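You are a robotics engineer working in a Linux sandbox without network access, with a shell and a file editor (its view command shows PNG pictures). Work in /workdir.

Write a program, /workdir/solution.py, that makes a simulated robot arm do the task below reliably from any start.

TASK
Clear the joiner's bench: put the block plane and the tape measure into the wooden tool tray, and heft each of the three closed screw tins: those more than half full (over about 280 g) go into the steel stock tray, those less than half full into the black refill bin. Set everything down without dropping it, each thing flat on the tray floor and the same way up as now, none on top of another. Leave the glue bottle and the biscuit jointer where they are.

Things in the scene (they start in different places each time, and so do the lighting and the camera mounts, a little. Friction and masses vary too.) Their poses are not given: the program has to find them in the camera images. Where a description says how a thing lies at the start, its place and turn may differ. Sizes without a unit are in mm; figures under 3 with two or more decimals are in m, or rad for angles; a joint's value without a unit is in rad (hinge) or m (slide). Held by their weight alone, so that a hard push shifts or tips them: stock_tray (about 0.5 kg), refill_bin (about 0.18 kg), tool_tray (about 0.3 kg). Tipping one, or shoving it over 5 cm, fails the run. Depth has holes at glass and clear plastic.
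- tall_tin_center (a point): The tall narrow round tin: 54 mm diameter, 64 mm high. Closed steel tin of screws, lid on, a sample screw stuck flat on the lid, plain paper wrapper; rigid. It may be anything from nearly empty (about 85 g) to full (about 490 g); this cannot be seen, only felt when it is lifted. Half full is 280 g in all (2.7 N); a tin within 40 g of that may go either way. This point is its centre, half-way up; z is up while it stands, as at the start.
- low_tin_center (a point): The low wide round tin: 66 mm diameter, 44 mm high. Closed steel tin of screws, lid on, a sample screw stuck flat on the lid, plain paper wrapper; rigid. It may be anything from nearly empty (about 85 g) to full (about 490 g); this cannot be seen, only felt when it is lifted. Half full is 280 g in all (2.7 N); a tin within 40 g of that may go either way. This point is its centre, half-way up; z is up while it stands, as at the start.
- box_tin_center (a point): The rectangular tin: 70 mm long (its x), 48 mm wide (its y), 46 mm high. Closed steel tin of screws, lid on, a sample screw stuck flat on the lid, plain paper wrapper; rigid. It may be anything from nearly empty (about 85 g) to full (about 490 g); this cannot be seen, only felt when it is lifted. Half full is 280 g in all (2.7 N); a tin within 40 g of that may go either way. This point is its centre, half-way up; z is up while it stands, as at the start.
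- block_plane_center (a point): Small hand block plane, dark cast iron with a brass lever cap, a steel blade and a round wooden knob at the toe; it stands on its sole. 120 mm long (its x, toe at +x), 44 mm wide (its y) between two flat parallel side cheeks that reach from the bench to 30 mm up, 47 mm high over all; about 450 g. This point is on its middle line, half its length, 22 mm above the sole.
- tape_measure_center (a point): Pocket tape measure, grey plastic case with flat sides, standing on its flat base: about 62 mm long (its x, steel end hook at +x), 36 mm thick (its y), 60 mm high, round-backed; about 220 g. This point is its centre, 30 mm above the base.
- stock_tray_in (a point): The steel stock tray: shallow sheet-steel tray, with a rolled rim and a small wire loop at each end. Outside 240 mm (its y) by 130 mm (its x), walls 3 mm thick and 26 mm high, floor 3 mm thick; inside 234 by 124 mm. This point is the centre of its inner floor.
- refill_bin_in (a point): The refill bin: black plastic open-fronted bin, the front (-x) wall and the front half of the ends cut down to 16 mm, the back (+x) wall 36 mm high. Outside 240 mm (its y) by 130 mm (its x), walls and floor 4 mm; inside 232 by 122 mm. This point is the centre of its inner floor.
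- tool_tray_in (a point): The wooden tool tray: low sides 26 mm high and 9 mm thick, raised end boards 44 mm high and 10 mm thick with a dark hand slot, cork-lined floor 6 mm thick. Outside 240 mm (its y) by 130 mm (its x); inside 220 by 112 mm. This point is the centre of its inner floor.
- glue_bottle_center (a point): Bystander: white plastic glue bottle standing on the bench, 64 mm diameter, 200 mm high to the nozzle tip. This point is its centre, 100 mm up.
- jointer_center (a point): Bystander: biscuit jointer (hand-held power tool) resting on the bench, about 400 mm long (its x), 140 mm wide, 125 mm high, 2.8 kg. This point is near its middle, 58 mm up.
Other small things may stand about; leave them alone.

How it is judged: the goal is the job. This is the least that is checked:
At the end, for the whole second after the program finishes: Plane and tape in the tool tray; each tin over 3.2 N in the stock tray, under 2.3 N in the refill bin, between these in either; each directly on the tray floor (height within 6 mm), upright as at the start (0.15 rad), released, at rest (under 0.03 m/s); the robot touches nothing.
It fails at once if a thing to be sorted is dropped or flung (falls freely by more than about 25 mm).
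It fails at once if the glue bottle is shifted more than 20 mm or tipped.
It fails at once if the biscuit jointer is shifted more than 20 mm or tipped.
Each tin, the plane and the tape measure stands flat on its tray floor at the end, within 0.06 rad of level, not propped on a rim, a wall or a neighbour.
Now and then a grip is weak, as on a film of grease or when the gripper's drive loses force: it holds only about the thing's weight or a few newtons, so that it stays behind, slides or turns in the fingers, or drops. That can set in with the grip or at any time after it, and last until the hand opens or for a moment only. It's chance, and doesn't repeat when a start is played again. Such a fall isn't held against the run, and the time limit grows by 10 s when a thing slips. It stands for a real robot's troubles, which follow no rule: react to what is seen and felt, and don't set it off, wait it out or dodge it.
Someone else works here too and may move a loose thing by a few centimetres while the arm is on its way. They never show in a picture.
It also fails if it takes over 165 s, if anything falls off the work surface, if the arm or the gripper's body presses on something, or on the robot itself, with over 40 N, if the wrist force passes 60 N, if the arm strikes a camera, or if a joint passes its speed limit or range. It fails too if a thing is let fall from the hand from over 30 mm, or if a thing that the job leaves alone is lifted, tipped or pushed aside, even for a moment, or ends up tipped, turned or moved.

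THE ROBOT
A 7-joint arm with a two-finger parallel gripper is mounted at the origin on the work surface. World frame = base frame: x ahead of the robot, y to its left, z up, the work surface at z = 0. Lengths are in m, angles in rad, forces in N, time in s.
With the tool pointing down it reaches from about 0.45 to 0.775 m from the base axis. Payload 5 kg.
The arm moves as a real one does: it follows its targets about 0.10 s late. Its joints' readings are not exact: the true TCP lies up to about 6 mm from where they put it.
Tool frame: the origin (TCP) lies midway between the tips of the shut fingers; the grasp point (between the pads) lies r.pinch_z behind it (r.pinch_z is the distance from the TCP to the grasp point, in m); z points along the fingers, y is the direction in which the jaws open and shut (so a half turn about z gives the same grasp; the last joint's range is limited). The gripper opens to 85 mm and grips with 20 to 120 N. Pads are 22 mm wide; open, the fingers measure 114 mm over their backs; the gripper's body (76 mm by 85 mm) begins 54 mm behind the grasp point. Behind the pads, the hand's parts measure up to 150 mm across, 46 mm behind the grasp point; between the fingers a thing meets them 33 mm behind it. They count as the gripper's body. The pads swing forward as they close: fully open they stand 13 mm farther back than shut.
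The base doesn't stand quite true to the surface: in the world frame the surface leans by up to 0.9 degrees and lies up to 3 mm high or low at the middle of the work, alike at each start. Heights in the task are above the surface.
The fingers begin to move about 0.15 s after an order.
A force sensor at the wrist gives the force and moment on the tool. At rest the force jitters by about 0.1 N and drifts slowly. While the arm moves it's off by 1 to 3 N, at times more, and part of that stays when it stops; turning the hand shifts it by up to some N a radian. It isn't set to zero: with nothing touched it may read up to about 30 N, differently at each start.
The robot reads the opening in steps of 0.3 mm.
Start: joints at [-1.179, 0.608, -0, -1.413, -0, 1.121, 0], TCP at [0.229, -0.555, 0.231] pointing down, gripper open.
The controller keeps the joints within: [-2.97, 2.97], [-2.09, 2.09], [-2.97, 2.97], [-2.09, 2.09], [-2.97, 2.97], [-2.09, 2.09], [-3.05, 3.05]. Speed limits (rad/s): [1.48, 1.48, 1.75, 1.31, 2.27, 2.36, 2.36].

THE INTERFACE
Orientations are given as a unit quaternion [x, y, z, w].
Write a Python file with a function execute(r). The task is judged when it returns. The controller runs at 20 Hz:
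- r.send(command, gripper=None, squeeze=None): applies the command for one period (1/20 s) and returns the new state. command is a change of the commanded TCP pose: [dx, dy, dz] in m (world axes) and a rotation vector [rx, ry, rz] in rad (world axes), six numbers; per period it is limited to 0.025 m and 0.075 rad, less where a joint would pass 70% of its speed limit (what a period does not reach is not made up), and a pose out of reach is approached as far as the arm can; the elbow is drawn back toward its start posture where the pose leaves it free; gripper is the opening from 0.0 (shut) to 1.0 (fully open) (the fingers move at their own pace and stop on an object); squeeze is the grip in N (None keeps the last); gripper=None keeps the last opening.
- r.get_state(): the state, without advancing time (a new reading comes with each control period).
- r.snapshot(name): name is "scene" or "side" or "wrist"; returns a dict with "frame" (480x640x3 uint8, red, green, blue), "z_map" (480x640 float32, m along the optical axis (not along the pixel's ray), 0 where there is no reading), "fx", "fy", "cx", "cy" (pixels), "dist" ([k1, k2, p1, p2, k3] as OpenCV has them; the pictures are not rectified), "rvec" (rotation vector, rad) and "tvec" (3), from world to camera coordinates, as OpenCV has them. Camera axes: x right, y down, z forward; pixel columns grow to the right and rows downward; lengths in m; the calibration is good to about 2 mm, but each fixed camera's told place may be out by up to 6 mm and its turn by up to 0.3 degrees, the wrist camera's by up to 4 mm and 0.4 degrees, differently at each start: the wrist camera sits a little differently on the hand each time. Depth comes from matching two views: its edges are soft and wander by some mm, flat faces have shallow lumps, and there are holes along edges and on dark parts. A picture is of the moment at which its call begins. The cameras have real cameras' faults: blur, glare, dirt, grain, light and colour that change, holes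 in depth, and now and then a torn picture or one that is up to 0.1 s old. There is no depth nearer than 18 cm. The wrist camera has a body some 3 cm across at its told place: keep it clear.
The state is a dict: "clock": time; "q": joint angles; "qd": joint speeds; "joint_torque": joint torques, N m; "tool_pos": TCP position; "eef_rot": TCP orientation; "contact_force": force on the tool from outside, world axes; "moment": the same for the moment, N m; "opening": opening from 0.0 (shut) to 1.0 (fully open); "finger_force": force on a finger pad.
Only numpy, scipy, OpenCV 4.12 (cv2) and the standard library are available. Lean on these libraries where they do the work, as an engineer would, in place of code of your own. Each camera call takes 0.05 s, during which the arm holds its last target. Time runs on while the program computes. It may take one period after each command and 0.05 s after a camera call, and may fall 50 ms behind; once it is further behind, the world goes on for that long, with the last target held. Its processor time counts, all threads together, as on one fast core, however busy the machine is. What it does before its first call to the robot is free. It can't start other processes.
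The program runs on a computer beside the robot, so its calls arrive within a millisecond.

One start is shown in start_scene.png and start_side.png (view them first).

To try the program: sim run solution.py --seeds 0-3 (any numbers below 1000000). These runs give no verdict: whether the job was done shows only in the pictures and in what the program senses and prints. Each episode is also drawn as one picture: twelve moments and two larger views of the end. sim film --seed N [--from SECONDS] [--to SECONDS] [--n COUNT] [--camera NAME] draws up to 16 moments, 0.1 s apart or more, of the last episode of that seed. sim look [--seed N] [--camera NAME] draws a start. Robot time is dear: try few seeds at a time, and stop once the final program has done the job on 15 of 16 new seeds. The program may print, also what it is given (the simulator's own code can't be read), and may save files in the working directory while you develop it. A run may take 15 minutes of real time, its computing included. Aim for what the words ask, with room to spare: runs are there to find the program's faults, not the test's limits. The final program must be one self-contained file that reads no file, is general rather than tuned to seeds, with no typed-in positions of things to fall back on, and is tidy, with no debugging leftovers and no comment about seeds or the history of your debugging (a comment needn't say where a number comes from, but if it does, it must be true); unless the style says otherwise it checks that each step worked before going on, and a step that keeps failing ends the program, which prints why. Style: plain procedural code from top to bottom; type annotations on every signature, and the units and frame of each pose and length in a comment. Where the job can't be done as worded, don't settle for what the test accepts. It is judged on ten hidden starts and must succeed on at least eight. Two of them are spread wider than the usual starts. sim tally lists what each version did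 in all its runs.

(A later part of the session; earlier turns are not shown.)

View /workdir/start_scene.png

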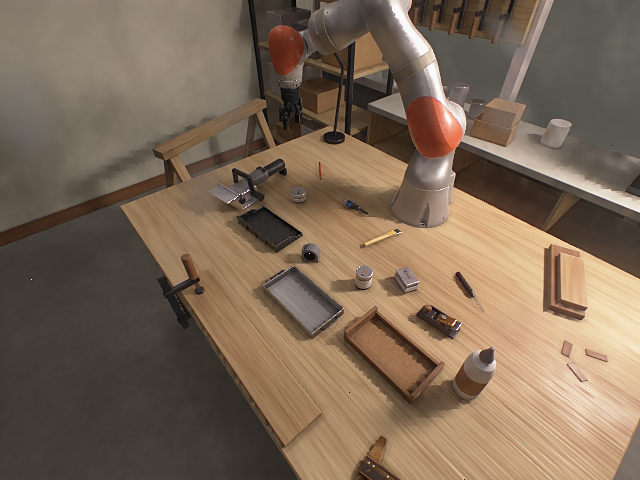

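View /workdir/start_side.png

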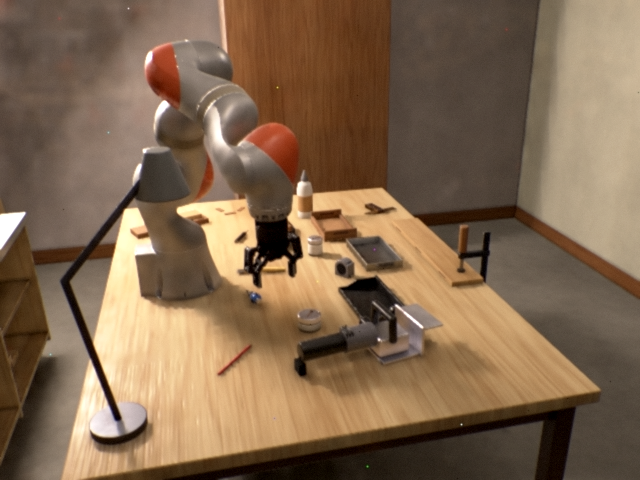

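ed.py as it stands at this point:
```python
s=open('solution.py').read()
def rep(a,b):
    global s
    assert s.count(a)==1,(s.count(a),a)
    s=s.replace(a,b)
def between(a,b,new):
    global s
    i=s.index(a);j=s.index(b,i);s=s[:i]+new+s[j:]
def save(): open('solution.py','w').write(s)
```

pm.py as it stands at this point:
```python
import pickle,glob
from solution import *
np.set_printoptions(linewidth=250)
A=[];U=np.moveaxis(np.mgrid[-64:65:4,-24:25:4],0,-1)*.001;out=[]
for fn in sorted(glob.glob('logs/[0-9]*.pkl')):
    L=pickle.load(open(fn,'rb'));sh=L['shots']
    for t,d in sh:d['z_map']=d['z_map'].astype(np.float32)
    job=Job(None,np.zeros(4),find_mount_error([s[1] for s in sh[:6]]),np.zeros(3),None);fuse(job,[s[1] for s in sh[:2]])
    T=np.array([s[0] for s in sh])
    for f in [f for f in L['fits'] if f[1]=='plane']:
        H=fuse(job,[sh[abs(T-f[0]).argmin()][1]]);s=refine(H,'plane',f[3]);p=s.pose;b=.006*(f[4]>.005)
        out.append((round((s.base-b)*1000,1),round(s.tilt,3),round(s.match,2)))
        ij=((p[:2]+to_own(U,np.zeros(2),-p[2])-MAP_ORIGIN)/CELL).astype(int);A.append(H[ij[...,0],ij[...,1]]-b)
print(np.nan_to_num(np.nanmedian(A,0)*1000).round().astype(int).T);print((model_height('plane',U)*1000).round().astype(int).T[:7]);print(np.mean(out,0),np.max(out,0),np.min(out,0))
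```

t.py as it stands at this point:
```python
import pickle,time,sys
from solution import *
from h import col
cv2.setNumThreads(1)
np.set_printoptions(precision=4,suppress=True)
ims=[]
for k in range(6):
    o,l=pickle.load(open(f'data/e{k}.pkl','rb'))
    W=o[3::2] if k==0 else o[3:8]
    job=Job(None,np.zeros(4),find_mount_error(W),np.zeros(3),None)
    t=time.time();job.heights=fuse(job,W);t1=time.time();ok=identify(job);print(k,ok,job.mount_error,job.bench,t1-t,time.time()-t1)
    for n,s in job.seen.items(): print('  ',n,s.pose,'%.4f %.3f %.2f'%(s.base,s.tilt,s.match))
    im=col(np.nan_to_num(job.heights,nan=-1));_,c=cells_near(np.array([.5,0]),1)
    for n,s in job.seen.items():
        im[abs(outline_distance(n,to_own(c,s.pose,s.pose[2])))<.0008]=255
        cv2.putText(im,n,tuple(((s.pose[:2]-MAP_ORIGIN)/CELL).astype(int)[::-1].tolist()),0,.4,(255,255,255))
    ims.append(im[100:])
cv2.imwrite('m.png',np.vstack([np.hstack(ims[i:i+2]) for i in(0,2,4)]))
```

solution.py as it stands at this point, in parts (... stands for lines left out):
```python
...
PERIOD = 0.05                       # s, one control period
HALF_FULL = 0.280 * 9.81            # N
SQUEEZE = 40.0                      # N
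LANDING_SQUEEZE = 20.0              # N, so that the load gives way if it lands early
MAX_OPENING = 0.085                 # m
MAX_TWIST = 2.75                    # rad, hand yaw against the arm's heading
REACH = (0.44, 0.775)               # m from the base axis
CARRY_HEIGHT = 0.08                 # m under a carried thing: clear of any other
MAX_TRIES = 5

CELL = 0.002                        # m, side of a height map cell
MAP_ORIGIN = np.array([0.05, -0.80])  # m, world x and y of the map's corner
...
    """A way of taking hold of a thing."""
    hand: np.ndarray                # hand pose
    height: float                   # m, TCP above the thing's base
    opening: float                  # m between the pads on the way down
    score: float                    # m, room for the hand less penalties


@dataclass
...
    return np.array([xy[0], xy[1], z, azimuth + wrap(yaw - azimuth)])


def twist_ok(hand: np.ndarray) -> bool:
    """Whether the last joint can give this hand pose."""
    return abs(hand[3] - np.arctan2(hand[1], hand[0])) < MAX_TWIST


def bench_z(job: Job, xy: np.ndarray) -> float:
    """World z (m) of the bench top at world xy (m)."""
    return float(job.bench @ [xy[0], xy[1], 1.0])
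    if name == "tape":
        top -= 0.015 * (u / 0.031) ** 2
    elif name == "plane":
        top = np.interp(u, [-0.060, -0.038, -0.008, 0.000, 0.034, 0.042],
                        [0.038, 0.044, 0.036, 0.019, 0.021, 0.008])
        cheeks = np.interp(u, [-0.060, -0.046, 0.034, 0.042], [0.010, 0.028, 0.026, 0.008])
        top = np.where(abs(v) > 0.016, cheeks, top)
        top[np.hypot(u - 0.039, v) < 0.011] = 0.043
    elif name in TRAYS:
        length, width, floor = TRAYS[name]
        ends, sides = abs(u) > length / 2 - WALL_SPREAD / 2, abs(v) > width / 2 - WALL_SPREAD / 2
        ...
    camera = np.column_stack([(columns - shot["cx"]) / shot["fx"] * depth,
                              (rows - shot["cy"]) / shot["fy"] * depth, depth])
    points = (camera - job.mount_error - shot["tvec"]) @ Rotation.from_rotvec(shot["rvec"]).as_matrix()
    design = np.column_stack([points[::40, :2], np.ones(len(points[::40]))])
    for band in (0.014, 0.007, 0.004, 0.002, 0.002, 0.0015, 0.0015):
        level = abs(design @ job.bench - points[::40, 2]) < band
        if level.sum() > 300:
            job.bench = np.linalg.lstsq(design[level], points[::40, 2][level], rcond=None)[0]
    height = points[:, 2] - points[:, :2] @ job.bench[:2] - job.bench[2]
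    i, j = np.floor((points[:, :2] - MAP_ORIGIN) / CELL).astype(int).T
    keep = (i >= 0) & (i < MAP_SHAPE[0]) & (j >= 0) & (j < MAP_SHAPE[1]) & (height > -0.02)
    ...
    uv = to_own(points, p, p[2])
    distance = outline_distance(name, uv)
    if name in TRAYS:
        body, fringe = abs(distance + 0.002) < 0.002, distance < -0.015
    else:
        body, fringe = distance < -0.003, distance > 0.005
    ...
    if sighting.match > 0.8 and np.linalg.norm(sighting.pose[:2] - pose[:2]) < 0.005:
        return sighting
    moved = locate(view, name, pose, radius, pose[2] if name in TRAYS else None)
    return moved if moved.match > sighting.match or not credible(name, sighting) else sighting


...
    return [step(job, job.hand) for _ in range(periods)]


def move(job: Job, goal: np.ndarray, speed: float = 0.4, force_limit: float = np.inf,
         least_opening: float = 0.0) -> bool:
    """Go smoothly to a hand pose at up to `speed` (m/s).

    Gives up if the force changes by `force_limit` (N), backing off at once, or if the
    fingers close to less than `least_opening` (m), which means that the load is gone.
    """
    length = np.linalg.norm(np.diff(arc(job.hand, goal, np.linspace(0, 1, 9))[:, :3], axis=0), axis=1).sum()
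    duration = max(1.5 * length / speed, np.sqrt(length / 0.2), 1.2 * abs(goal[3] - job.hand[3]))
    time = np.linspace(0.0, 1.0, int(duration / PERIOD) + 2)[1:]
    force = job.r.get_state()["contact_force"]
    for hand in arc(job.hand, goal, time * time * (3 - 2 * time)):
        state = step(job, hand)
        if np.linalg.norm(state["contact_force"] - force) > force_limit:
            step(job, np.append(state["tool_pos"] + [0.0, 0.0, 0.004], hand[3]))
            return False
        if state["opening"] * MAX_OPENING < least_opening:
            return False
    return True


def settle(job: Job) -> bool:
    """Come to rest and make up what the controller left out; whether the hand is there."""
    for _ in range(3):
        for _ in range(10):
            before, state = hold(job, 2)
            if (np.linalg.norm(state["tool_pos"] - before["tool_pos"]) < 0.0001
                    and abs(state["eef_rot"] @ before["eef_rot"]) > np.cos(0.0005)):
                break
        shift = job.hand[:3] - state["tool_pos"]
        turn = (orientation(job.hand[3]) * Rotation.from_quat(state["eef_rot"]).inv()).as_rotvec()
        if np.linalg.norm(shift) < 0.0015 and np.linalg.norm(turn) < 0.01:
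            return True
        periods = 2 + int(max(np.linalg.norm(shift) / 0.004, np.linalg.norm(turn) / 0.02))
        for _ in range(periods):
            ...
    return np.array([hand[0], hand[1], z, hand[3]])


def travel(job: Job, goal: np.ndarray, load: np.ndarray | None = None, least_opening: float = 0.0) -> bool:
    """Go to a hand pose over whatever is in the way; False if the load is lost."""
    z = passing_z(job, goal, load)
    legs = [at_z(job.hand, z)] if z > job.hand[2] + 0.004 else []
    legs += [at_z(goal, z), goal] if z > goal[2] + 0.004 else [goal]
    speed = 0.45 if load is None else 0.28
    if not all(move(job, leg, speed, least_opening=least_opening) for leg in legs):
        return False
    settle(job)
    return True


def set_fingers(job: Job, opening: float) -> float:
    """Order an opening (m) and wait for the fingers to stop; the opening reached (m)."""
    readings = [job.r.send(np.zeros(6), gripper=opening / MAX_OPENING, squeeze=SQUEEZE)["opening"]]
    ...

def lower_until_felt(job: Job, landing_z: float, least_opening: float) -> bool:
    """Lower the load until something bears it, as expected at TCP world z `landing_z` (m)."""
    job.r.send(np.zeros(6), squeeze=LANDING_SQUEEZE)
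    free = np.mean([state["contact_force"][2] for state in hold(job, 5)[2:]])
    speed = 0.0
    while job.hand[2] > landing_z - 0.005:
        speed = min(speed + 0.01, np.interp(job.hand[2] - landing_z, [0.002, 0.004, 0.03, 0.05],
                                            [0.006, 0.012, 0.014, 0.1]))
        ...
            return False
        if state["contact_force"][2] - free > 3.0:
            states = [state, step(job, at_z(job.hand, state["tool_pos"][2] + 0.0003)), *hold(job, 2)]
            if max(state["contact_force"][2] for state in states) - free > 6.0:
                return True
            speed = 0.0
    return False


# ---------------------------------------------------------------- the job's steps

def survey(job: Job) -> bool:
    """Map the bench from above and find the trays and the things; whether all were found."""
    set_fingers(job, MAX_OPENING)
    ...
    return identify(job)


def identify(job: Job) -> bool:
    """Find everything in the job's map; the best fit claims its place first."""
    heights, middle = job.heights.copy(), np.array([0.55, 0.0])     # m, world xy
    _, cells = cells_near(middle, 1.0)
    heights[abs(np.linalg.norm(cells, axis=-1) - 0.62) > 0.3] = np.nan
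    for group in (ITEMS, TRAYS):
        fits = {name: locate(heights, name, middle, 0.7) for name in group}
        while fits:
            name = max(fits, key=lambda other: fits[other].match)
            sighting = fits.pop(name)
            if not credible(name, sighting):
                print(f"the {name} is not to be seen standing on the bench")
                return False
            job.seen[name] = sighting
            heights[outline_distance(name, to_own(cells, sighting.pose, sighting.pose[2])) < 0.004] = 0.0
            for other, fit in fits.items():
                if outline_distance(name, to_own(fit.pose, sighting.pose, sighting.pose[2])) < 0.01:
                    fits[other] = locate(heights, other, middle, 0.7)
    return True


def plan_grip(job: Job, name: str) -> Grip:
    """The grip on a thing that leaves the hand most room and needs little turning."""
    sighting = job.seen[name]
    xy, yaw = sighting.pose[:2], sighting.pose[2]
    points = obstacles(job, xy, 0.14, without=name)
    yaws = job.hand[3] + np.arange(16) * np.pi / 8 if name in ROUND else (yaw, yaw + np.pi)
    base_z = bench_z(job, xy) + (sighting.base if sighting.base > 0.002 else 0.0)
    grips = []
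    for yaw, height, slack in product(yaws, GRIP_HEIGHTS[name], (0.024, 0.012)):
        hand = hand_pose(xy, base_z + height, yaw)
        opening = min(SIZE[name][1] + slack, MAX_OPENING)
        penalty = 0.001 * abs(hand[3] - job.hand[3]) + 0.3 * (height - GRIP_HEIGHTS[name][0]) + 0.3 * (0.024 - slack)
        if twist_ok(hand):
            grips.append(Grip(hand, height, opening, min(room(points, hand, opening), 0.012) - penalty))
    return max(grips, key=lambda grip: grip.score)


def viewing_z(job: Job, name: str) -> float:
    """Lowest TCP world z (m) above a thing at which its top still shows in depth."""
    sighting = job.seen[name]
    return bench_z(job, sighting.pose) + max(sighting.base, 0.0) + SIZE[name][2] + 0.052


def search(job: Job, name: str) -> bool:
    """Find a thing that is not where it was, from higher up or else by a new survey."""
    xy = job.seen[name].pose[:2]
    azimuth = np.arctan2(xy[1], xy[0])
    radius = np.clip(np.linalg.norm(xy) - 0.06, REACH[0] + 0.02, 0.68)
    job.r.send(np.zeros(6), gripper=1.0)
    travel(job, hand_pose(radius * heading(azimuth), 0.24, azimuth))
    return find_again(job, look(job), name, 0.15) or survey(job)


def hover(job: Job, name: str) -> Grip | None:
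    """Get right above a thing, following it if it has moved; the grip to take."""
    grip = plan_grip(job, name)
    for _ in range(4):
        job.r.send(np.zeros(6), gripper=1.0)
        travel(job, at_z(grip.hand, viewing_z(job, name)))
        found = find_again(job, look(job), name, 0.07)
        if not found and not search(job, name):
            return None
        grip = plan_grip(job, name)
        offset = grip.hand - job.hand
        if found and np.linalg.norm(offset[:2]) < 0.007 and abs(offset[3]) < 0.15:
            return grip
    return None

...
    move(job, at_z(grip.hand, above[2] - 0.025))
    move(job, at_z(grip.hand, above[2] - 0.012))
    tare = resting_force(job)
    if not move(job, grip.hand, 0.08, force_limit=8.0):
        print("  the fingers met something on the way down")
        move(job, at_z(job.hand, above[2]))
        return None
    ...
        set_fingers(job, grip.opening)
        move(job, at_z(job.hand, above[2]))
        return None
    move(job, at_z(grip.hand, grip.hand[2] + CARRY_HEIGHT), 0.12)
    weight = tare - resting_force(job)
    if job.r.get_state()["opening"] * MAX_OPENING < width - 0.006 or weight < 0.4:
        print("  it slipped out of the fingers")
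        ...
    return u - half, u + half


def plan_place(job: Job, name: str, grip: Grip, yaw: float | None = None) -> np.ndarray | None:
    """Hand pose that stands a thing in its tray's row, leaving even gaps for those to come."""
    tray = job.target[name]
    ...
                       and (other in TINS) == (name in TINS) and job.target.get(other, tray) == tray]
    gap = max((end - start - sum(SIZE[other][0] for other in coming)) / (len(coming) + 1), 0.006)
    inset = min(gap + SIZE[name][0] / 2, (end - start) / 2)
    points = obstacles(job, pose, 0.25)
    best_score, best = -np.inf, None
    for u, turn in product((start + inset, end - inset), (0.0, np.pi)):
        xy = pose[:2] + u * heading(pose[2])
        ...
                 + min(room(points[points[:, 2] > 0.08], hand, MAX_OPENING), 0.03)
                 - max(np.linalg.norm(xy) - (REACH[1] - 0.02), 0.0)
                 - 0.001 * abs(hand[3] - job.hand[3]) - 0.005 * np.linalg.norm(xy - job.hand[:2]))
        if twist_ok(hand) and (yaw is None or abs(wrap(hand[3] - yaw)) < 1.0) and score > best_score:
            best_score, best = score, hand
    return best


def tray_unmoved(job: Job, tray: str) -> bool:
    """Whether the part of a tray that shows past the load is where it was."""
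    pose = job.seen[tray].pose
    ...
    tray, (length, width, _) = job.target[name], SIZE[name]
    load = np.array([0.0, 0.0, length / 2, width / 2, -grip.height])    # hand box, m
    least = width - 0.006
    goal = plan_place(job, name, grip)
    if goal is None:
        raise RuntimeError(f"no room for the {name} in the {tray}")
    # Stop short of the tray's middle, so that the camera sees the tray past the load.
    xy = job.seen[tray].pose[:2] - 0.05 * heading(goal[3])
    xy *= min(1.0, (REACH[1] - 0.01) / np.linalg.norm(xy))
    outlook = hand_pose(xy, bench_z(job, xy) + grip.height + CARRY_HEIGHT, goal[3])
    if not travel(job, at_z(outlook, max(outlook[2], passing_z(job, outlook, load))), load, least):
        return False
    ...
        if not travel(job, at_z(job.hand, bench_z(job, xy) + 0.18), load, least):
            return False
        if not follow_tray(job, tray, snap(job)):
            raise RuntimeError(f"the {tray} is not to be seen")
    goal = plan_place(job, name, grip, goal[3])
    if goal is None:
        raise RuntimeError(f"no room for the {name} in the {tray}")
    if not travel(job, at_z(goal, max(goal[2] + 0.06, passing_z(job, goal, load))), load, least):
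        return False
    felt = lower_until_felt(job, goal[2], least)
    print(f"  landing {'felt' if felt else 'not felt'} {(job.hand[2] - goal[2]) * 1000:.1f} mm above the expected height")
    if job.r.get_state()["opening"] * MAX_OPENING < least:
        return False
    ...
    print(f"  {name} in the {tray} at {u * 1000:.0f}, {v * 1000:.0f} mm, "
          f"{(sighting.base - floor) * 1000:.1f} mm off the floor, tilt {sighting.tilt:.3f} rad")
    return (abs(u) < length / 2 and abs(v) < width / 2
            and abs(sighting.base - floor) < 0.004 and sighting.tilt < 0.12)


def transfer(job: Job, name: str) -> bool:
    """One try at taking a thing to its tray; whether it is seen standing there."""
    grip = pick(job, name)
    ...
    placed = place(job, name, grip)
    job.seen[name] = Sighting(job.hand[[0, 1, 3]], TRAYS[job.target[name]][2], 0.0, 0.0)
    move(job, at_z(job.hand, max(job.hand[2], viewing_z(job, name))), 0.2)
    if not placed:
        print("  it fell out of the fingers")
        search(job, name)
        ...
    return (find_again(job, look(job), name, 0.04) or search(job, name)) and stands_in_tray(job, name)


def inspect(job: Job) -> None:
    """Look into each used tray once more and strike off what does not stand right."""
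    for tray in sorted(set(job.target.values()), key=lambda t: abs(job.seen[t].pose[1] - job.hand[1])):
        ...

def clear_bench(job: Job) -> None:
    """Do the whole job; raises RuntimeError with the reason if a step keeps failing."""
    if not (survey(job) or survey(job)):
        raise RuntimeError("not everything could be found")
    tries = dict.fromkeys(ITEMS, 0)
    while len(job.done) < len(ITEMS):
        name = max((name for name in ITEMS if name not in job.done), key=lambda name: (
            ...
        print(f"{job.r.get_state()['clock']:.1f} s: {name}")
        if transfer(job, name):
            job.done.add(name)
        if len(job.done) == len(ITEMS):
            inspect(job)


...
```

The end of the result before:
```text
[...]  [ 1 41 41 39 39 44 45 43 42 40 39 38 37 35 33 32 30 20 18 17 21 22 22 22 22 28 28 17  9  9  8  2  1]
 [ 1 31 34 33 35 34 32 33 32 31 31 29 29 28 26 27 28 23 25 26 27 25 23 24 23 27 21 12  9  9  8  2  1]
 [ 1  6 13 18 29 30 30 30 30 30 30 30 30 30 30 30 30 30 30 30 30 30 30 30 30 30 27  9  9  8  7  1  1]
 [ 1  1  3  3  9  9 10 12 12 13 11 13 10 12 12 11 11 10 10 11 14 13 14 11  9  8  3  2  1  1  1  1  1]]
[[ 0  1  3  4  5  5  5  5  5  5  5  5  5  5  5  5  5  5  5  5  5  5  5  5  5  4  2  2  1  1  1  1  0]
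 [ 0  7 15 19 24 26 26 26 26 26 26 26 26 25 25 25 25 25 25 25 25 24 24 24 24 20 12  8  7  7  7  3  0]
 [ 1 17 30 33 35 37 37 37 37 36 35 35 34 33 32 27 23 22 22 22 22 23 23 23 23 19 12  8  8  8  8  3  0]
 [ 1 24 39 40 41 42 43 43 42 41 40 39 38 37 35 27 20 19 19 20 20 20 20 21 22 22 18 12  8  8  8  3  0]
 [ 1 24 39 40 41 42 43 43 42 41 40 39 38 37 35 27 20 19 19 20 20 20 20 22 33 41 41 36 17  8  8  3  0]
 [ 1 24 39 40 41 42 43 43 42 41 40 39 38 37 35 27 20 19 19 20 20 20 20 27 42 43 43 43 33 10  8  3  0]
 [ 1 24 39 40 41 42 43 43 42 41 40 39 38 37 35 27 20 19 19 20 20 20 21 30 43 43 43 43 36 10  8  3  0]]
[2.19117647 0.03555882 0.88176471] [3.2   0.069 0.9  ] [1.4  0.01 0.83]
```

```bash
cd /workdir; python3 - <<'E'
from ed import *
between('        top = np.interp(u, [-0.060','    elif name in TRAYS:','''        top = np.interp(u, [-0.048, -0.042, -0.010, 0.001, 0.006, 0.013, 0.017, 0.038, 0.043],
                        [0.040, 0.046, 0.036, 0.031, 0.018, 0.018, 0.022, 0.022, 0.009])
        cheeks = np.interp(u, [-0.060, -0.050, 0.040, 0.043], [0.010, 0.030, 0.030, 0.009])
        top = np.where(abs(v) > 0.017, cheeks, top)
        top[np.hypot(u - 0.040, v) < 0.012] = 0.043
''')
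rep("abs(distance + 0.002) < 0.002","abs(distance + 0.001) < 0.002")
rep("LANDING_SQUEEZE = 20.0              # N, so that the load gives way if it lands early\n","")
rep('''    job.r.send(np.zeros(6), squeeze=LANDING_SQUEEZE)
''','')
# bench fit away from tray floors
between("    design = np.column_stack([points[::40","    height = points[:, 2] -",'''    sample = points[::40]
    for tray in TRAYS.keys() & job.seen.keys():
        pose = job.seen[tray].pose
        sample = sample[outline_distance(tray, to_own(sample, pose, pose[2])) > 0]
    design = np.column_stack([sample[:, :2], np.ones(len(sample))])
    for band in (0.014, 0.007, 0.004, 0.002, 0.002, 0.0015, 0.0015):
        level = abs(design @ job.bench - sample[:, 2]) < band
        if level.sum() > 300:
            job.bench = np.linalg.lstsq(design[level], sample[level, 2], rcond=None)[0]
''')
rep("moved.match > sighting.match or","moved.match > sighting.match + 0.03 or")
between("def move(","def settle(",'''def move(job: Job, goal: np.ndarray, speed: float = 0.4, force_limit: float = np.inf,
         least_opening: float = 0.0, least_squeeze: float = 0.0) -> bool:
    """Go smoothly to a hand pose at up to `speed` (m/s); whether it went all the way.

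    Gives up if the force changes by `force_limit` (N), backing off at once, or if the
    fingers close to under `least_opening` (m) or press with under `least_squeeze` (N).
    """
    way = arc(job.hand, goal, np.linspace(0, 1, 9))
    length = np.linalg.norm(np.diff(way[:, :3], axis=0), axis=1).sum()
    stretch = abs(np.linalg.norm(goal[:2]) - np.linalg.norm(job.hand[:2]))
    turn = max(abs(goal[3] - job.hand[3]), abs(twist(goal) - twist(job.hand)))
    # Slow enough for the hand's speed and acceleration, the elbow, and the last joint.
    duration = max(1.5 * length / speed, np.sqrt(length / 0.2), 7.5 * stretch, 1.1 * turn)
    time = np.linspace(0.0, 1.0, int(duration / PERIOD) + 2)[1:]
    force = job.r.get_state()["contact_force"]
    for hand in arc(job.hand, goal, time * time * (3 - 2 * time)):
        state = step(job, hand)
        if np.linalg.norm(state["contact_force"] - force) > force_limit:
            step(job, at_z(hand, state["tool_pos"][2] + 0.004))
            return False
        if state["opening"] * MAX_OPENING < least_opening or state["finger_force"] < least_squeeze:
            return False
    return True


''')
between("def twist_ok(","def bench_z(",'''def twist(hand: np.ndarray) -> float:
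    """How far (rad) a hand pose is turned against the arm's heading."""
    return hand[3] - np.arctan2(hand[1], hand[0])


def at_z(hand: np.ndarray, z: float) -> np.ndarray:
    """The same hand pose at another world z (m)."""
    return np.array([hand[0], hand[1], z, hand[3]])


''')
import ed
i=ed.s.rindex("def at_z(");j=ed.s.index("def travel(");ed.s=ed.s[:i]+ed.s[j:]
ed.s=ed.s.replace("twist_ok(hand)","abs(twist(hand)) < MAX_TWIST")
rep('''def settle(job: Job) -> bool:
    """Come to rest and make up what the controller left out; whether the hand is there."""''','''def settle(job: Job) -> None:
    """Come to rest and make up what the controller left out, as far as the arm reaches."""''')
rep('''np.linalg.norm(turn) < 0.01:
            return True''','''np.linalg.norm(turn) < 0.01:
            return''')
rep('''["tool_pos"]
    return False
''','''["tool_pos"]
''')
between("    if not all(move(job, leg","def set_fingers",'''    for leg in legs:
        if not move(job, leg, speed, least_opening=least_opening):
            return False
        settle(job)
    return True


''')
rep('''    speed = 0.0
    while job.hand[2] > landing_z''','''    speed, touched_z = 0.0, landing_z
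    while job.hand[2] > landing_z''')
rep('''            if max(state["contact_force"][2] for state in states) - free > 6.0:
                return True
            speed = 0.0
''','''            if max(state["contact_force"][2] for state in states) - free > 6.0:
                # A touch well above the expected height counts only when it repeats.
                if job.hand[2] < touched_z + 0.008 and job.hand[2] > min(touched_z - 0.003, landing_z - 0.01) \\
                        or job.hand[2] < landing_z + 0.008:
                    return True
                touched_z = job.hand[2]
            speed = 0.0
''')
between("                if job.hand[2] < touched_z + 0.008","                    return True","                if job.hand[2] < landing_z + 0.008 or abs(job.hand[2] - touched_z) < 0.002:\n")
rep("    opening: float                  # m between the pads on the way down\n","    opening: float                  # m between the pads on the way down\n    room: float                     # m between the hand and the nearest other thing\n")
rep("# m, room for the hand less penalties","# m, room less penalties")
rep('''            grips.append(Grip(hand, height, opening, min(room(points, hand, opening), 0.012) - penalty))
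''','''            gap = room(points, hand, opening)
            grips.append(Grip(hand, height, opening, gap, min(gap, 0.012) - penalty))
''')
rep("sighting.base > 0.002 else","sighting.base > 0.0025 else")
rep('''    if not move(job, grip.hand, 0.08, force_limit=8.0):
''','''    speed = 0.08 if grip.room > 0.002 and job.seen[name].tilt < LEVEL else 0.02     # m/s
    if not move(job, grip.hand, speed, force_limit=8.0):
''')
rep('''    move(job, at_z(grip.hand, grip.hand[2] + CARRY_HEIGHT), 0.12)
    weight''','''    if not move(job, at_z(grip.hand, grip.hand[2] + CARRY_HEIGHT), 0.12, least_squeeze=SQUEEZE / 2):
        print("  the grip gave way; setting it down again")
        lower_until_felt(job, grip.hand[2], width - 0.006)
        set_fingers(job, grip.opening)
        move(job, at_z(job.hand, above[2]))
        return None
    weight''')
rep("MAX_TRIES = 5\n","LEVEL = 0.1                         # rad, most tilt seen on a thing that stands flat\nMAX_TRIES = 5\nLAST_INSPECTION = 150.0             # s, after which no time is left for one\n")
rep("sighting.tilt < 0.12","sighting.tilt < LEVEL")
rep("bench_z(job, xy) + grip.height + CARRY_HEIGHT, goal[3])","bench_z(job, xy) + 0.125, goal[3])")
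between("def search(","def hover(",'''def search(job: Job, name: str) -> None:
    """Find a thing that is not where it was, from higher up or else by a new survey."""
    xy = job.seen[name].pose[:2]
    azimuth = np.arctan2(xy[1], xy[0])
    radius = np.clip(np.linalg.norm(xy) - 0.06, REACH[0] + 0.02, 0.68)
    job.r.send(np.zeros(6), gripper=1.0)
    travel(job, hand_pose(radius * heading(azimuth), 0.24, azimuth))
    if not find_again(job, look(job), name, 0.15):
        survey(job)


''')
rep('''        if not found and not search(job, name):
            return None
''','''        if not found:
            search(job, name)
''')
between("def survey(","def identify(","")
between('def identify(','    heights, middle','''def identify(job: Job) -> str | None:
    """Find everything in the job's map, best fit first; the name of a thing that is missing."""
''')
rep('''                print(f"the {name} is not to be seen standing on the bench")
                return False
''','''                return name
''')
rep('''middle, 0.7)
    return True
''','''middle, 0.7)
    return None


def survey(job: Job) -> None:
    """Map the bench from above, in a sweep round the base, and find everything."""
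    set_fingers(job, MAX_OPENING)
    move(job, at_z(job.hand, max(job.hand[2], 0.23)))
    for radius, sweep in ((0.50, 0.85), (0.54, 1.1)):       # m, rad
        azimuths = np.linspace(-sweep, sweep, 6)
        shots = []
        for azimuth in azimuths if job.hand[1] < 0 else azimuths[::-1]:
            move(job, hand_pose(radius * heading(azimuth), 0.34, azimuth))
            settle(job)
            hold(job, 1)
            shots.append(job.r.snapshot("wrist"))
        job.mount_error = find_mount_error(shots)
        job.heights = fuse(job, shots)
        missing = identify(job)
        if missing is None:
            return
    raise RuntimeError(f"the {missing} is not to be seen standing upright on the bench")
''')
rep('''    if not (survey(job) or survey(job)):
        raise RuntimeError("not everything could be found")
''','''    survey(job)
''')
between("def plan_place(","    points = obstacles(job, pose, 0.25)",'''def free_stretch(job: Job, tray: str, without: str | None = None) -> tuple[float, float]:
    """From where to where (m, tray's u) a tray's longest empty stretch runs, but for one thing."""
    pose, inside = job.seen[tray].pose, TRAYS[tray][0]
    taken = sorted(extent_along(job, name, tray) for name in ITEMS if name != without
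                   and outline_distance(tray, to_own(job.seen[name].pose, pose, pose[2])) < 0)
    edges = np.array([-inside / 2, *np.ravel(taken), inside / 2]).reshape(-1, 2)
    return tuple(max(edges, key=lambda free: free[1] - free[0]))


def lengths_to_come(job: Job, name: str) -> list[float]:
    """Lengths (m) of the other things that may yet go into a thing's tray."""
    tray = job.target[name]
    return [SIZE[other][0] for other in ITEMS if other != name and other not in job.done
            and (other in TINS) == (name in TINS) and job.target.get(other, tray) == tray]


def plan_place(job: Job, name: str, grip: Grip, yaw: float | None = None) -> np.ndarray:
    """Hand pose, near `yaw` if given, that adds a thing to its tray's row at an even gap."""
    tray, length = job.target[name], SIZE[name][0]
    pose, floor = job.seen[tray].pose, TRAYS[tray][2]
    start, end = free_stretch(job, tray, without=name)
    if end - start < length + 0.003:
        raise RuntimeError(f"no room for the {name} in the {tray}")
    coming = lengths_to_come(job, name)
    gap = max((end - start - length - sum(coming)) / (len(coming) + 2), 0.006)
    inset = min(gap + length / 2, (end - start) / 2)
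''')
ed.s=ed.s.replace('''    if goal is None:
        raise RuntimeError(f"no room for the {name} in the {tray}")
''','')
between("    best_score, best = -np.inf, None","def tray_unmoved",'''    options = []
    for u, turn in product((start + inset, end - inset), (0.0, np.pi)):
        xy = pose[:2] + u * heading(pose[2])
        hand = hand_pose(xy, bench_z(job, xy) + floor + grip.height, pose[2] + turn)
        score = (min(room(points, hand, SIZE[name][1] + 0.010), 0.006)
                 + min(room(points[points[:, 2] > 0.08], hand, MAX_OPENING), 0.03)
                 - max(np.linalg.norm(xy) - (REACH[1] - 0.02), 0.0)
                 - 0.001 * abs(hand[3] - job.hand[3]) - 0.005 * np.linalg.norm(xy - job.hand[:2]))
        if abs(twist(hand)) < MAX_TWIST:
            options.append((score, hand))
    return max(options, key=lambda option: option[0])[1]


''')
rep('''grip: Grip, yaw: float | None = None) -> np.ndarray:
    """Hand pose, near `yaw` if given, that adds''','''grip: Grip) -> np.ndarray:
    """Hand pose that adds''')
rep('''not to be seen")
    goal = plan_place(job, name, grip, goal[3])
''','''not to be seen")
        goal = plan_place(job, name, grip)
''')
rep('''    felt = lower_until_felt(job, goal[2], least)
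''','''    if np.linalg.norm(job.hand[:2] - goal[:2]) > 0.008:
        raise RuntimeError(f"the place for the {name} in the {tray} is out of reach")
    felt = lower_until_felt(job, goal[2], least)
''')
rep('''    goal = plan_place(job, name, grip)
    # Stop''','''    goal = plan_place(job, name, grip)
    # Stop''')
rep('''        goal = plan_place(job, name, grip)
    if not travel''','''    goal = plan_place(job, name, grip)
    if not travel''')
between("    if not placed:","def inspect(",'''    job.r.send(np.zeros(6), gripper=1.0)
    settle(job)
    hold(job, 6)
    if not (placed and find_again(job, look(job), name, 0.04)):
        print("  it is not where it was to be set down" if placed else "  it fell out of the fingers")
        search(job, name)
    return stands_in_tray(job, name) and (placed or can_stay(job, name))


''')
rep("def transfer(",'''def can_stay(job: Job, name: str) -> bool:
    """Whether a thing that fell into its own tray leaves room for the rest, or is hemmed in."""
    start, end = free_stretch(job, job.target[name])
    return end - start > sum(length + 0.01 for length in lengths_to_come(job, name)) or plan_grip(job, name).room < 0


def transfer(''')
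rep("        if len(job.done) == len(ITEMS):\n",'        if len(job.done) == len(ITEMS) and job.r.get_state()["clock"] < LAST_INSPECTION:\n')
save()
E
python3 pm.py 2>/dev/null | tail -1; python3 t.py | cut -c1-75 | grep -v -E "tin|tape"; sed -n '/the job.s steps/,$p' solution.py
```

```text
[0.65588235 0.02267647 0.93294118] [1.2   0.038 0.96 ] [0.1   0.007 0.86 ]
0 None [-0.0029  0.0028  0.0008] [-0.0133 -0.0161  0.0046] 0.12235260009765
   plane [ 0.3596 -0.2551  4.3514] -0.0006 0.006 0.93
   tool tray [ 0.5568 -0.4036  1.6405] 0.0000 0.000 0.93
   refill bin [0.6123 0.3545 1.6827] 0.0000 0.000 0.88
   stock tray [0.5425 0.0264 1.6309] 0.0000 0.000 0.83
1 None [0.0004 0.004  0.0031] [-0.009 -0.017  0.005] 0.09255266189575195 2.
   plane [0.3535 0.2285 0.3892] -0.0007 0.010 0.91
   refill bin [0.5303 0.3921 1.4715] 0.0000 0.000 0.92
   stock tray [ 0.6314 -0.3208  1.6696] 0.0000 0.000 0.96
   tool tray [0.6126 0.1071 1.6534] 0.0000 0.000 0.89
2 None [-0.0002 -0.0007  0.0039] [-0.0138 -0.0151  0.0062] 0.13604736328125
   plane [ 0.491  -0.3479  2.6961] -0.0006 0.017 0.93
   stock tray [ 0.6631 -0.21    1.5731] 0.0000 0.000 0.91
   refill bin [0.5649 0.3896 1.5765] 0.0000 0.000 0.89
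   tool tray [0.6403 0.0544 1.5182] 0.0000 0.000 0.85
3 None [-0.      0.0012 -0.0008] [-0.0146 -0.0137  0.0057] 0.10543322563171
   plane [0.3457 0.2428 5.7023] -0.0010 0.016 0.94
   stock tray [0.6106 0.1083 1.5933] 0.0000 0.000 0.94
   refill bin [0.4959 0.3754 1.6211] 0.0000 0.000 0.90
   tool tray [ 0.6808 -0.186   1.6766] 0.0000 0.000 0.86
4 None [ 0.0007 -0.0021  0.0015] [-0.011  -0.0155  0.0058] 0.09746503829956
   plane [0.3963 0.1858 5.0574] -0.0010 0.026 0.95
   stock tray [ 0.611  -0.2995  1.6566] 0.0000 0.000 0.97
   refill bin [ 0.6376 -0.0218  1.4533] 0.0000 0.000 0.91
   tool tray [0.654  0.2323 1.5553] 0.0000 0.000 0.91
5 None [ 0.0012  0.002  -0.0023] [-0.0142 -0.0145  0.0056] 0.09800457954406
   plane [0.4793 0.0135 1.6583] -0.0012 0.054 0.93
   stock tray [0.6111 0.0967 1.5839] 0.0000 0.000 0.92
   refill bin [0.5262 0.3857 1.5546] 0.0000 0.000 0.91
   tool tray [ 0.645  -0.3034  1.6654] 0.0000 0.000 0.89
# ---------------------------------------------------------------- the job's steps

def identify(job: Job) -> str | None:
    """Find everything in the job's map, best fit first; the name of a thing that is missing."""
    heights, middle = job.heights.copy(), np.array([0.55, 0.0])     # m, world xy
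    _, cells = cells_near(middle, 1.0)
    heights[abs(np.linalg.norm(cells, axis=-1) - 0.62) > 0.3] = np.nan
    for group in (ITEMS, TRAYS):
        fits = {name: locate(heights, name, middle, 0.7) for name in group}
        while fits:
            name = max(fits, key=lambda other: fits[other].match)
            sighting = fits.pop(name)
            if not credible(name, sighting):
                return name
            job.seen[name] = sighting
            heights[outline_distance(name, to_own(cells, sighting.pose, sighting.pose[2])) < 0.004] = 0.0
            for other, fit in fits.items():
                if outline_distance(name, to_own(fit.pose, sighting.pose, sighting.pose[2])) < 0.01:
                    fits[other] = locate(heights, other, middle, 0.7)
    return None


def survey(job: Job) -> None:
    """Map the bench from above, in a sweep round the base, and find everything."""
    set_fingers(job, MAX_OPENING)
    move(job, at_z(job.hand, max(job.hand[2], 0.23)))
    for radius, sweep in ((0.50, 0.85), (0.54, 1.1)):       # m, rad
        azimuths = np.linspace(-sweep, sweep, 6)
        shots = []
        for azimuth in azimuths if job.hand[1] < 0 else azimuths[::-1]:
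            move(job, hand_pose(radius * heading(azimuth), 0.34, azimuth))
            settle(job)
            hold(job, 1)
            shots.append(job.r.snapshot("wrist"))
        job.mount_error = find_mount_error(shots)
        job.heights = fuse(job, shots)
        missing = identify(job)
        if missing is None:
            return
    raise RuntimeError(f"the {missing} is not to be seen standing upright on the bench")


def plan_grip(job: Job, name: str) -> Grip:
    """The grip on a thing that leaves the hand most room and needs little turning."""
    sighting = job.seen[name]
    xy, yaw = sighting.pose[:2], sighting.pose[2]
    points = obstacles(job, xy, 0.14, without=name)
    yaws = job.hand[3] + np.arange(16) * np.pi / 8 if name in ROUND else (yaw, yaw + np.pi)
    base_z = bench_z(job, xy) + (sighting.base if sighting.base > 0.0025 else 0.0)
    grips = []
    for yaw, height, slack in product(yaws, GRIP_HEIGHTS[name], (0.024, 0.012)):
        hand = hand_pose(xy, base_z + height, yaw)
        opening = min(SIZE[name][1] + slack, MAX_OPENING)
        penalty = 0.001 * abs(hand[3] - job.hand[3]) + 0.3 * (height - GRIP_HEIGHTS[name][0]) + 0.3 * (0.024 - slack)
        if abs(twist(hand)) < MAX_TWIST:
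            gap = room(points, hand, opening)
            grips.append(Grip(hand, height, opening, gap, min(gap, 0.012) - penalty))
    return max(grips, key=lambda grip: grip.score)


def viewing_z(job: Job, name: str) -> float:
    """Lowest TCP world z (m) above a thing at which its top still shows in depth."""
    sighting = job.seen[name]
    return bench_z(job, sighting.pose) + max(sighting.base, 0.0) + SIZE[name][2] + 0.052


def search(job: Job, name: str) -> None:
    """Find a thing that is not where it was, from higher up or else by a new survey."""
    xy = job.seen[name].pose[:2]
    azimuth = np.arctan2(xy[1], xy[0])
    radius = np.clip(np.linalg.norm(xy) - 0.06, REACH[0] + 0.02, 0.68)
    job.r.send(np.zeros(6), gripper=1.0)
    travel(job, hand_pose(radius * heading(azimuth), 0.24, azimuth))
    if not find_again(job, look(job), name, 0.15):
        survey(job)


def hover(job: Job, name: str) -> Grip | None:
    """Get right above a thing, following it if it has moved; the grip to take."""
    grip = plan_grip(job, name)
    for _ in range(4):
        job.r.send(np.zeros(6), gripper=1.0)
        travel(job, at_z(grip.hand, viewing_z(job, name)))
        found = find_again(job, look(job), name, 0.07)
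        if not found:
            search(job, name)
        grip = plan_grip(job, name)
        offset = grip.hand - job.hand
        if found and np.linalg.norm(offset[:2]) < 0.007 and abs(offset[3]) < 0.15:
            return grip
    return None


def resting_force(job: Job) -> float:
    """World z of the wrist force (N), averaged once the arm is still."""
    settle(job)
    return float(np.mean([state["contact_force"][2] for state in hold(job, 8)]))


def pick(job: Job, name: str) -> Grip | None:
    """Grip and lift a thing, and settle a tin's tray by its weight; None if it failed."""
    grip = hover(job, name)
    if grip is None:
        print(f"  could not get a steady view of the {name}")
        return None
    above, width = job.hand.copy(), SIZE[name][1]
    job.r.send(np.zeros(6), gripper=grip.opening / MAX_OPENING)
    # The sensor remembers the last motion, so the tare too is taken after a rise.
    move(job, at_z(grip.hand, above[2] - 0.025))
    move(job, at_z(grip.hand, above[2] - 0.012))
    tare = resting_force(job)
    speed = 0.08 if grip.room > 0.002 and job.seen[name].tilt < LEVEL else 0.02     # m/s
    if not move(job, grip.hand, speed, force_limit=8.0):
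        print("  the fingers met something on the way down")
        move(job, at_z(job.hand, above[2]))
        return None
    hold(job, 2)
    opening = set_fingers(job, 0.0)
    if abs(opening - width) > 0.005:
        print(f"  the fingers closed to {opening * 1000:.0f} mm, not {width * 1000:.0f} mm")
        set_fingers(job, grip.opening)
        move(job, at_z(job.hand, above[2]))
        return None
    if not move(job, at_z(grip.hand, grip.hand[2] + CARRY_HEIGHT), 0.12, least_squeeze=SQUEEZE / 2):
        print("  the grip gave way; setting it down again")
        lower_until_felt(job, grip.hand[2], width - 0.006)
        set_fingers(job, grip.opening)
        move(job, at_z(job.hand, above[2]))
        return None
    weight = tare - resting_force(job)
    if job.r.get_state()["opening"] * MAX_OPENING < width - 0.006 or weight < 0.4:
        print("  it slipped out of the fingers")
        return None
    print(f"  it weighs {weight:.2f} N")
    if name in TINS:
        job.target[name] = "stock tray" if weight > HALF_FULL else "refill bin"
    erase(job.heights, name, job.seen[name].pose)
    return grip


def extent_along(job: Job, name: str, tray: str) -> tuple[float, float]:
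    """From where to where (m, tray's u) a thing reaches along a tray."""
    pose, tray_pose = job.seen[name].pose, job.seen[tray].pose
    length, width, _ = SIZE[name]
    turn = pose[2] - tray_pose[2]
    half = width / 2 if name in ROUND else (length * abs(np.cos(turn)) + width * abs(np.sin(turn))) / 2
    u = to_own(pose, tray_pose, tray_pose[2])[0]
    return u - half, u + half


def free_stretch(job: Job, tray: str, without: str | None = None) -> tuple[float, float]:
    """From where to where (m, tray's u) a tray's longest empty stretch runs, but for one thing."""
    pose, inside = job.seen[tray].pose, TRAYS[tray][0]
    taken = sorted(extent_along(job, name, tray) for name in ITEMS if name != without
                   and outline_distance(tray, to_own(job.seen[name].pose, pose, pose[2])) < 0)
    edges = np.array([-inside / 2, *np.ravel(taken), inside / 2]).reshape(-1, 2)
    return tuple(max(edges, key=lambda free: free[1] - free[0]))


def lengths_to_come(job: Job, name: str) -> list[float]:
    """Lengths (m) of the other things that may yet go into a thing's tray."""
    tray = job.target[name]
    return [SIZE[other][0] for other in ITEMS if other != name and other not in job.done
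            and (other in TINS) == (name in TINS) and job.target.get(other, tray) == tray]


def plan_place(job: Job, name: str, grip: Grip) -> np.ndarray:
    """Hand pose that adds a thing to its tray's row at an even gap."""
    tray, length = job.target[name], SIZE[name][0]
    pose, floor = job.seen[tray].pose, TRAYS[tray][2]
    start, end = free_stretch(job, tray, without=name)
    if end - start < length + 0.003:
        raise RuntimeError(f"no room for the {name} in the {tray}")
    coming = lengths_to_come(job, name)
    gap = max((end - start - length - sum(coming)) / (len(coming) + 2), 0.006)
    inset = min(gap + length / 2, (end - start) / 2)
    points = obstacles(job, pose, 0.25)
    options = []
    for u, turn in product((start + inset, end - inset), (0.0, np.pi)):
        xy = pose[:2] + u * heading(pose[2])
        hand = hand_pose(xy, bench_z(job, xy) + floor + grip.height, pose[2] + turn)
        score = (min(room(points, hand, SIZE[name][1] + 0.010), 0.006)
                 + min(room(points[points[:, 2] > 0.08], hand, MAX_OPENING), 0.03)
                 - max(np.linalg.norm(xy) - (REACH[1] - 0.02), 0.0)
                 - 0.001 * abs(hand[3] - job.hand[3]) - 0.005 * np.linalg.norm(xy - job.hand[:2]))
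        if abs(twist(hand)) < MAX_TWIST:
            options.append((score, hand))
    return max(options, key=lambda option: option[0])[1]


def tray_unmoved(job: Job, tray: str) -> bool:
    """Whether the part of a tray that shows past the load is where it was."""
    pose = job.seen[tray].pose
    sighting = best_fit(job, snap(job), tray, 0.06)
    shift = np.linalg.norm(sighting.pose[:2] - pose[:2]) + 0.06 * abs(sighting.pose[2] - pose[2])
    return credible(tray, sighting) and shift < 0.008


def follow_tray(job: Job, tray: str, view: np.ndarray) -> bool:
    """Refit a tray in a height map; what was set down in it moves along with it."""
    old = job.seen[tray].pose
    if not find_again(job, view, tray, 0.06):
        return False
    new = job.seen[tray].pose
    for name in job.done:
        if job.target[name] == tray:
            pose = job.seen[name].pose
            uv = to_own(pose, old, old[2])
            job.seen[name].pose = np.append(new[:2] + to_own(uv, np.zeros(2), -new[2]), pose[2] + new[2] - old[2])
    return True


def place(job: Job, name: str, grip: Grip) -> bool:
    """Carry the held thing to its tray and set it down; False if it was lost on the way."""
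    tray, (length, width, _) = job.target[name], SIZE[name]
    load = np.array([0.0, 0.0, length / 2, width / 2, -grip.height])    # hand box, m
    least = width - 0.006
    goal = plan_place(job, name, grip)
    # Stop short of the tray's middle, so that the camera sees the tray past the load.
    xy = job.seen[tray].pose[:2] - 0.05 * heading(goal[3])
    xy *= min(1.0, (REACH[1] - 0.01) / np.linalg.norm(xy))
    outlook = hand_pose(xy, bench_z(job, xy) + 0.125, goal[3])
    if not travel(job, at_z(outlook, max(outlook[2], passing_z(job, outlook, load))), load, least):
        return False
    if not tray_unmoved(job, tray):
        if not travel(job, at_z(job.hand, bench_z(job, xy) + 0.18), load, least):
            return False
        if not follow_tray(job, tray, snap(job)):
            raise RuntimeError(f"the {tray} is not to be seen")
    goal = plan_place(job, name, grip)
    if not travel(job, at_z(goal, max(goal[2] + 0.06, passing_z(job, goal, load))), load, least):
        return False
    if np.linalg.norm(job.hand[:2] - goal[:2]) > 0.008:
        raise RuntimeError(f"the place for the {name} in the {tray} is out of reach")
    felt = lower_until_felt(job, goal[2], least)
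    print(f"  landing {'felt' if felt else 'not felt'} {(job.hand[2] - goal[2]) * 1000:.1f} mm above the expected height")
    if job.r.get_state()["opening"] * MAX_OPENING < least:
        return False
    set_fingers(job, width + 0.010)
    return True


def stands_in_tray(job: Job, name: str) -> bool:
    """Whether a thing was last seen level on the floor of its tray."""
    sighting, tray = job.seen[name], job.target[name]
    pose, (length, width, floor) = job.seen[tray].pose, TRAYS[tray]
    u, v = to_own(sighting.pose, pose, pose[2])
    print(f"  {name} in the {tray} at {u * 1000:.0f}, {v * 1000:.0f} mm, "
          f"{(sighting.base - floor) * 1000:.1f} mm off the floor, tilt {sighting.tilt:.3f} rad")
    return (abs(u) < length / 2 and abs(v) < width / 2
            and abs(sighting.base - floor) < 0.004 and sighting.tilt < LEVEL)


def can_stay(job: Job, name: str) -> bool:
    """Whether a thing that fell into its own tray leaves room for the rest, or is hemmed in."""
    start, end = free_stretch(job, job.target[name])
    return end - start > sum(length + 0.01 for length in lengths_to_come(job, name)) or plan_grip(job, name).room < 0


def transfer(job: Job, name: str) -> bool:
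    """One try at taking a thing to its tray; whether it is seen standing there."""
    grip = pick(job, name)
    if grip is None:
        return False
    placed = place(job, name, grip)
    job.seen[name] = Sighting(job.hand[[0, 1, 3]], TRAYS[job.target[name]][2], 0.0, 0.0)
    move(job, at_z(job.hand, max(job.hand[2], viewing_z(job, name))), 0.2)
    job.r.send(np.zeros(6), gripper=1.0)
    settle(job)
    hold(job, 6)
    if not (placed and find_again(job, look(job), name, 0.04)):
        print("  it is not where it was to be set down" if placed else "  it fell out of the fingers")
        search(job, name)
    return stands_in_tray(job, name) and (placed or can_stay(job, name))


def inspect(job: Job) -> None:
    """Look into each used tray once more and strike off what does not stand right."""
    for tray in sorted(set(job.target.values()), key=lambda t: abs(job.seen[t].pose[1] - job.hand[1])):
        pose = job.seen[tray].pose
        azimuth = np.arctan2(pose[1], pose[0])
        travel(job, hand_pose(pose[:2] - 0.06 * heading(azimuth), 0.19, azimuth))
        view = look(job)
        follow_tray(job, tray, view)
        for name in [name for name in ITEMS if job.target[name] == tray]:
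            if not (find_again(job, view, name, 0.05) and stands_in_tray(job, name)):
                job.done.discard(name)


def clear_bench(job: Job) -> None:
    """Do the whole job; raises RuntimeError with the reason if a step keeps failing."""
    survey(job)
    tries = dict.fromkeys(ITEMS, 0)
    while len(job.done) < len(ITEMS):
        name = max((name for name in ITEMS if name not in job.done), key=lambda name: (
            plan_grip(job, name).score - 0.01 * np.linalg.norm(job.seen[name].pose[:2] - job.hand[:2])))
        tries[name] += 1
        if tries[name] > MAX_TRIES:
            raise RuntimeError(f"the {name} could not be put away in {MAX_TRIES} tries")
        print(f"{job.r.get_state()['clock']:.1f} s: {name}")
        if transfer(job, name):
            job.done.add(name)
        if len(job.done) == len(ITEMS) and job.r.get_state()["clock"] < LAST_INSPECTION:
            inspect(job)


def execute(r: Any) -> None:
    """Entry point."""
    cv2.setNumThreads(1)
    state = r.get_state()
    x_axis = Rotation.from_quat(state["eef_rot"]).apply([1.0, 0.0, 0.0])
    hand = hand_pose(state["tool_pos"], state["tool_pos"][2], np.arctan2(x_axis[1], x_axis[0]))
    job = Job(r, hand, np.zeros(3), np.zeros(3), np.full(MAP_SHAPE, np.nan, np.float32),
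              target={"plane": "tool tray", "tape": "tool tray"})
    try:
        clear_bench(job)
        print("the bench is clear")
    except RuntimeError as reason:
        print(f"stopped: {reason}")
```

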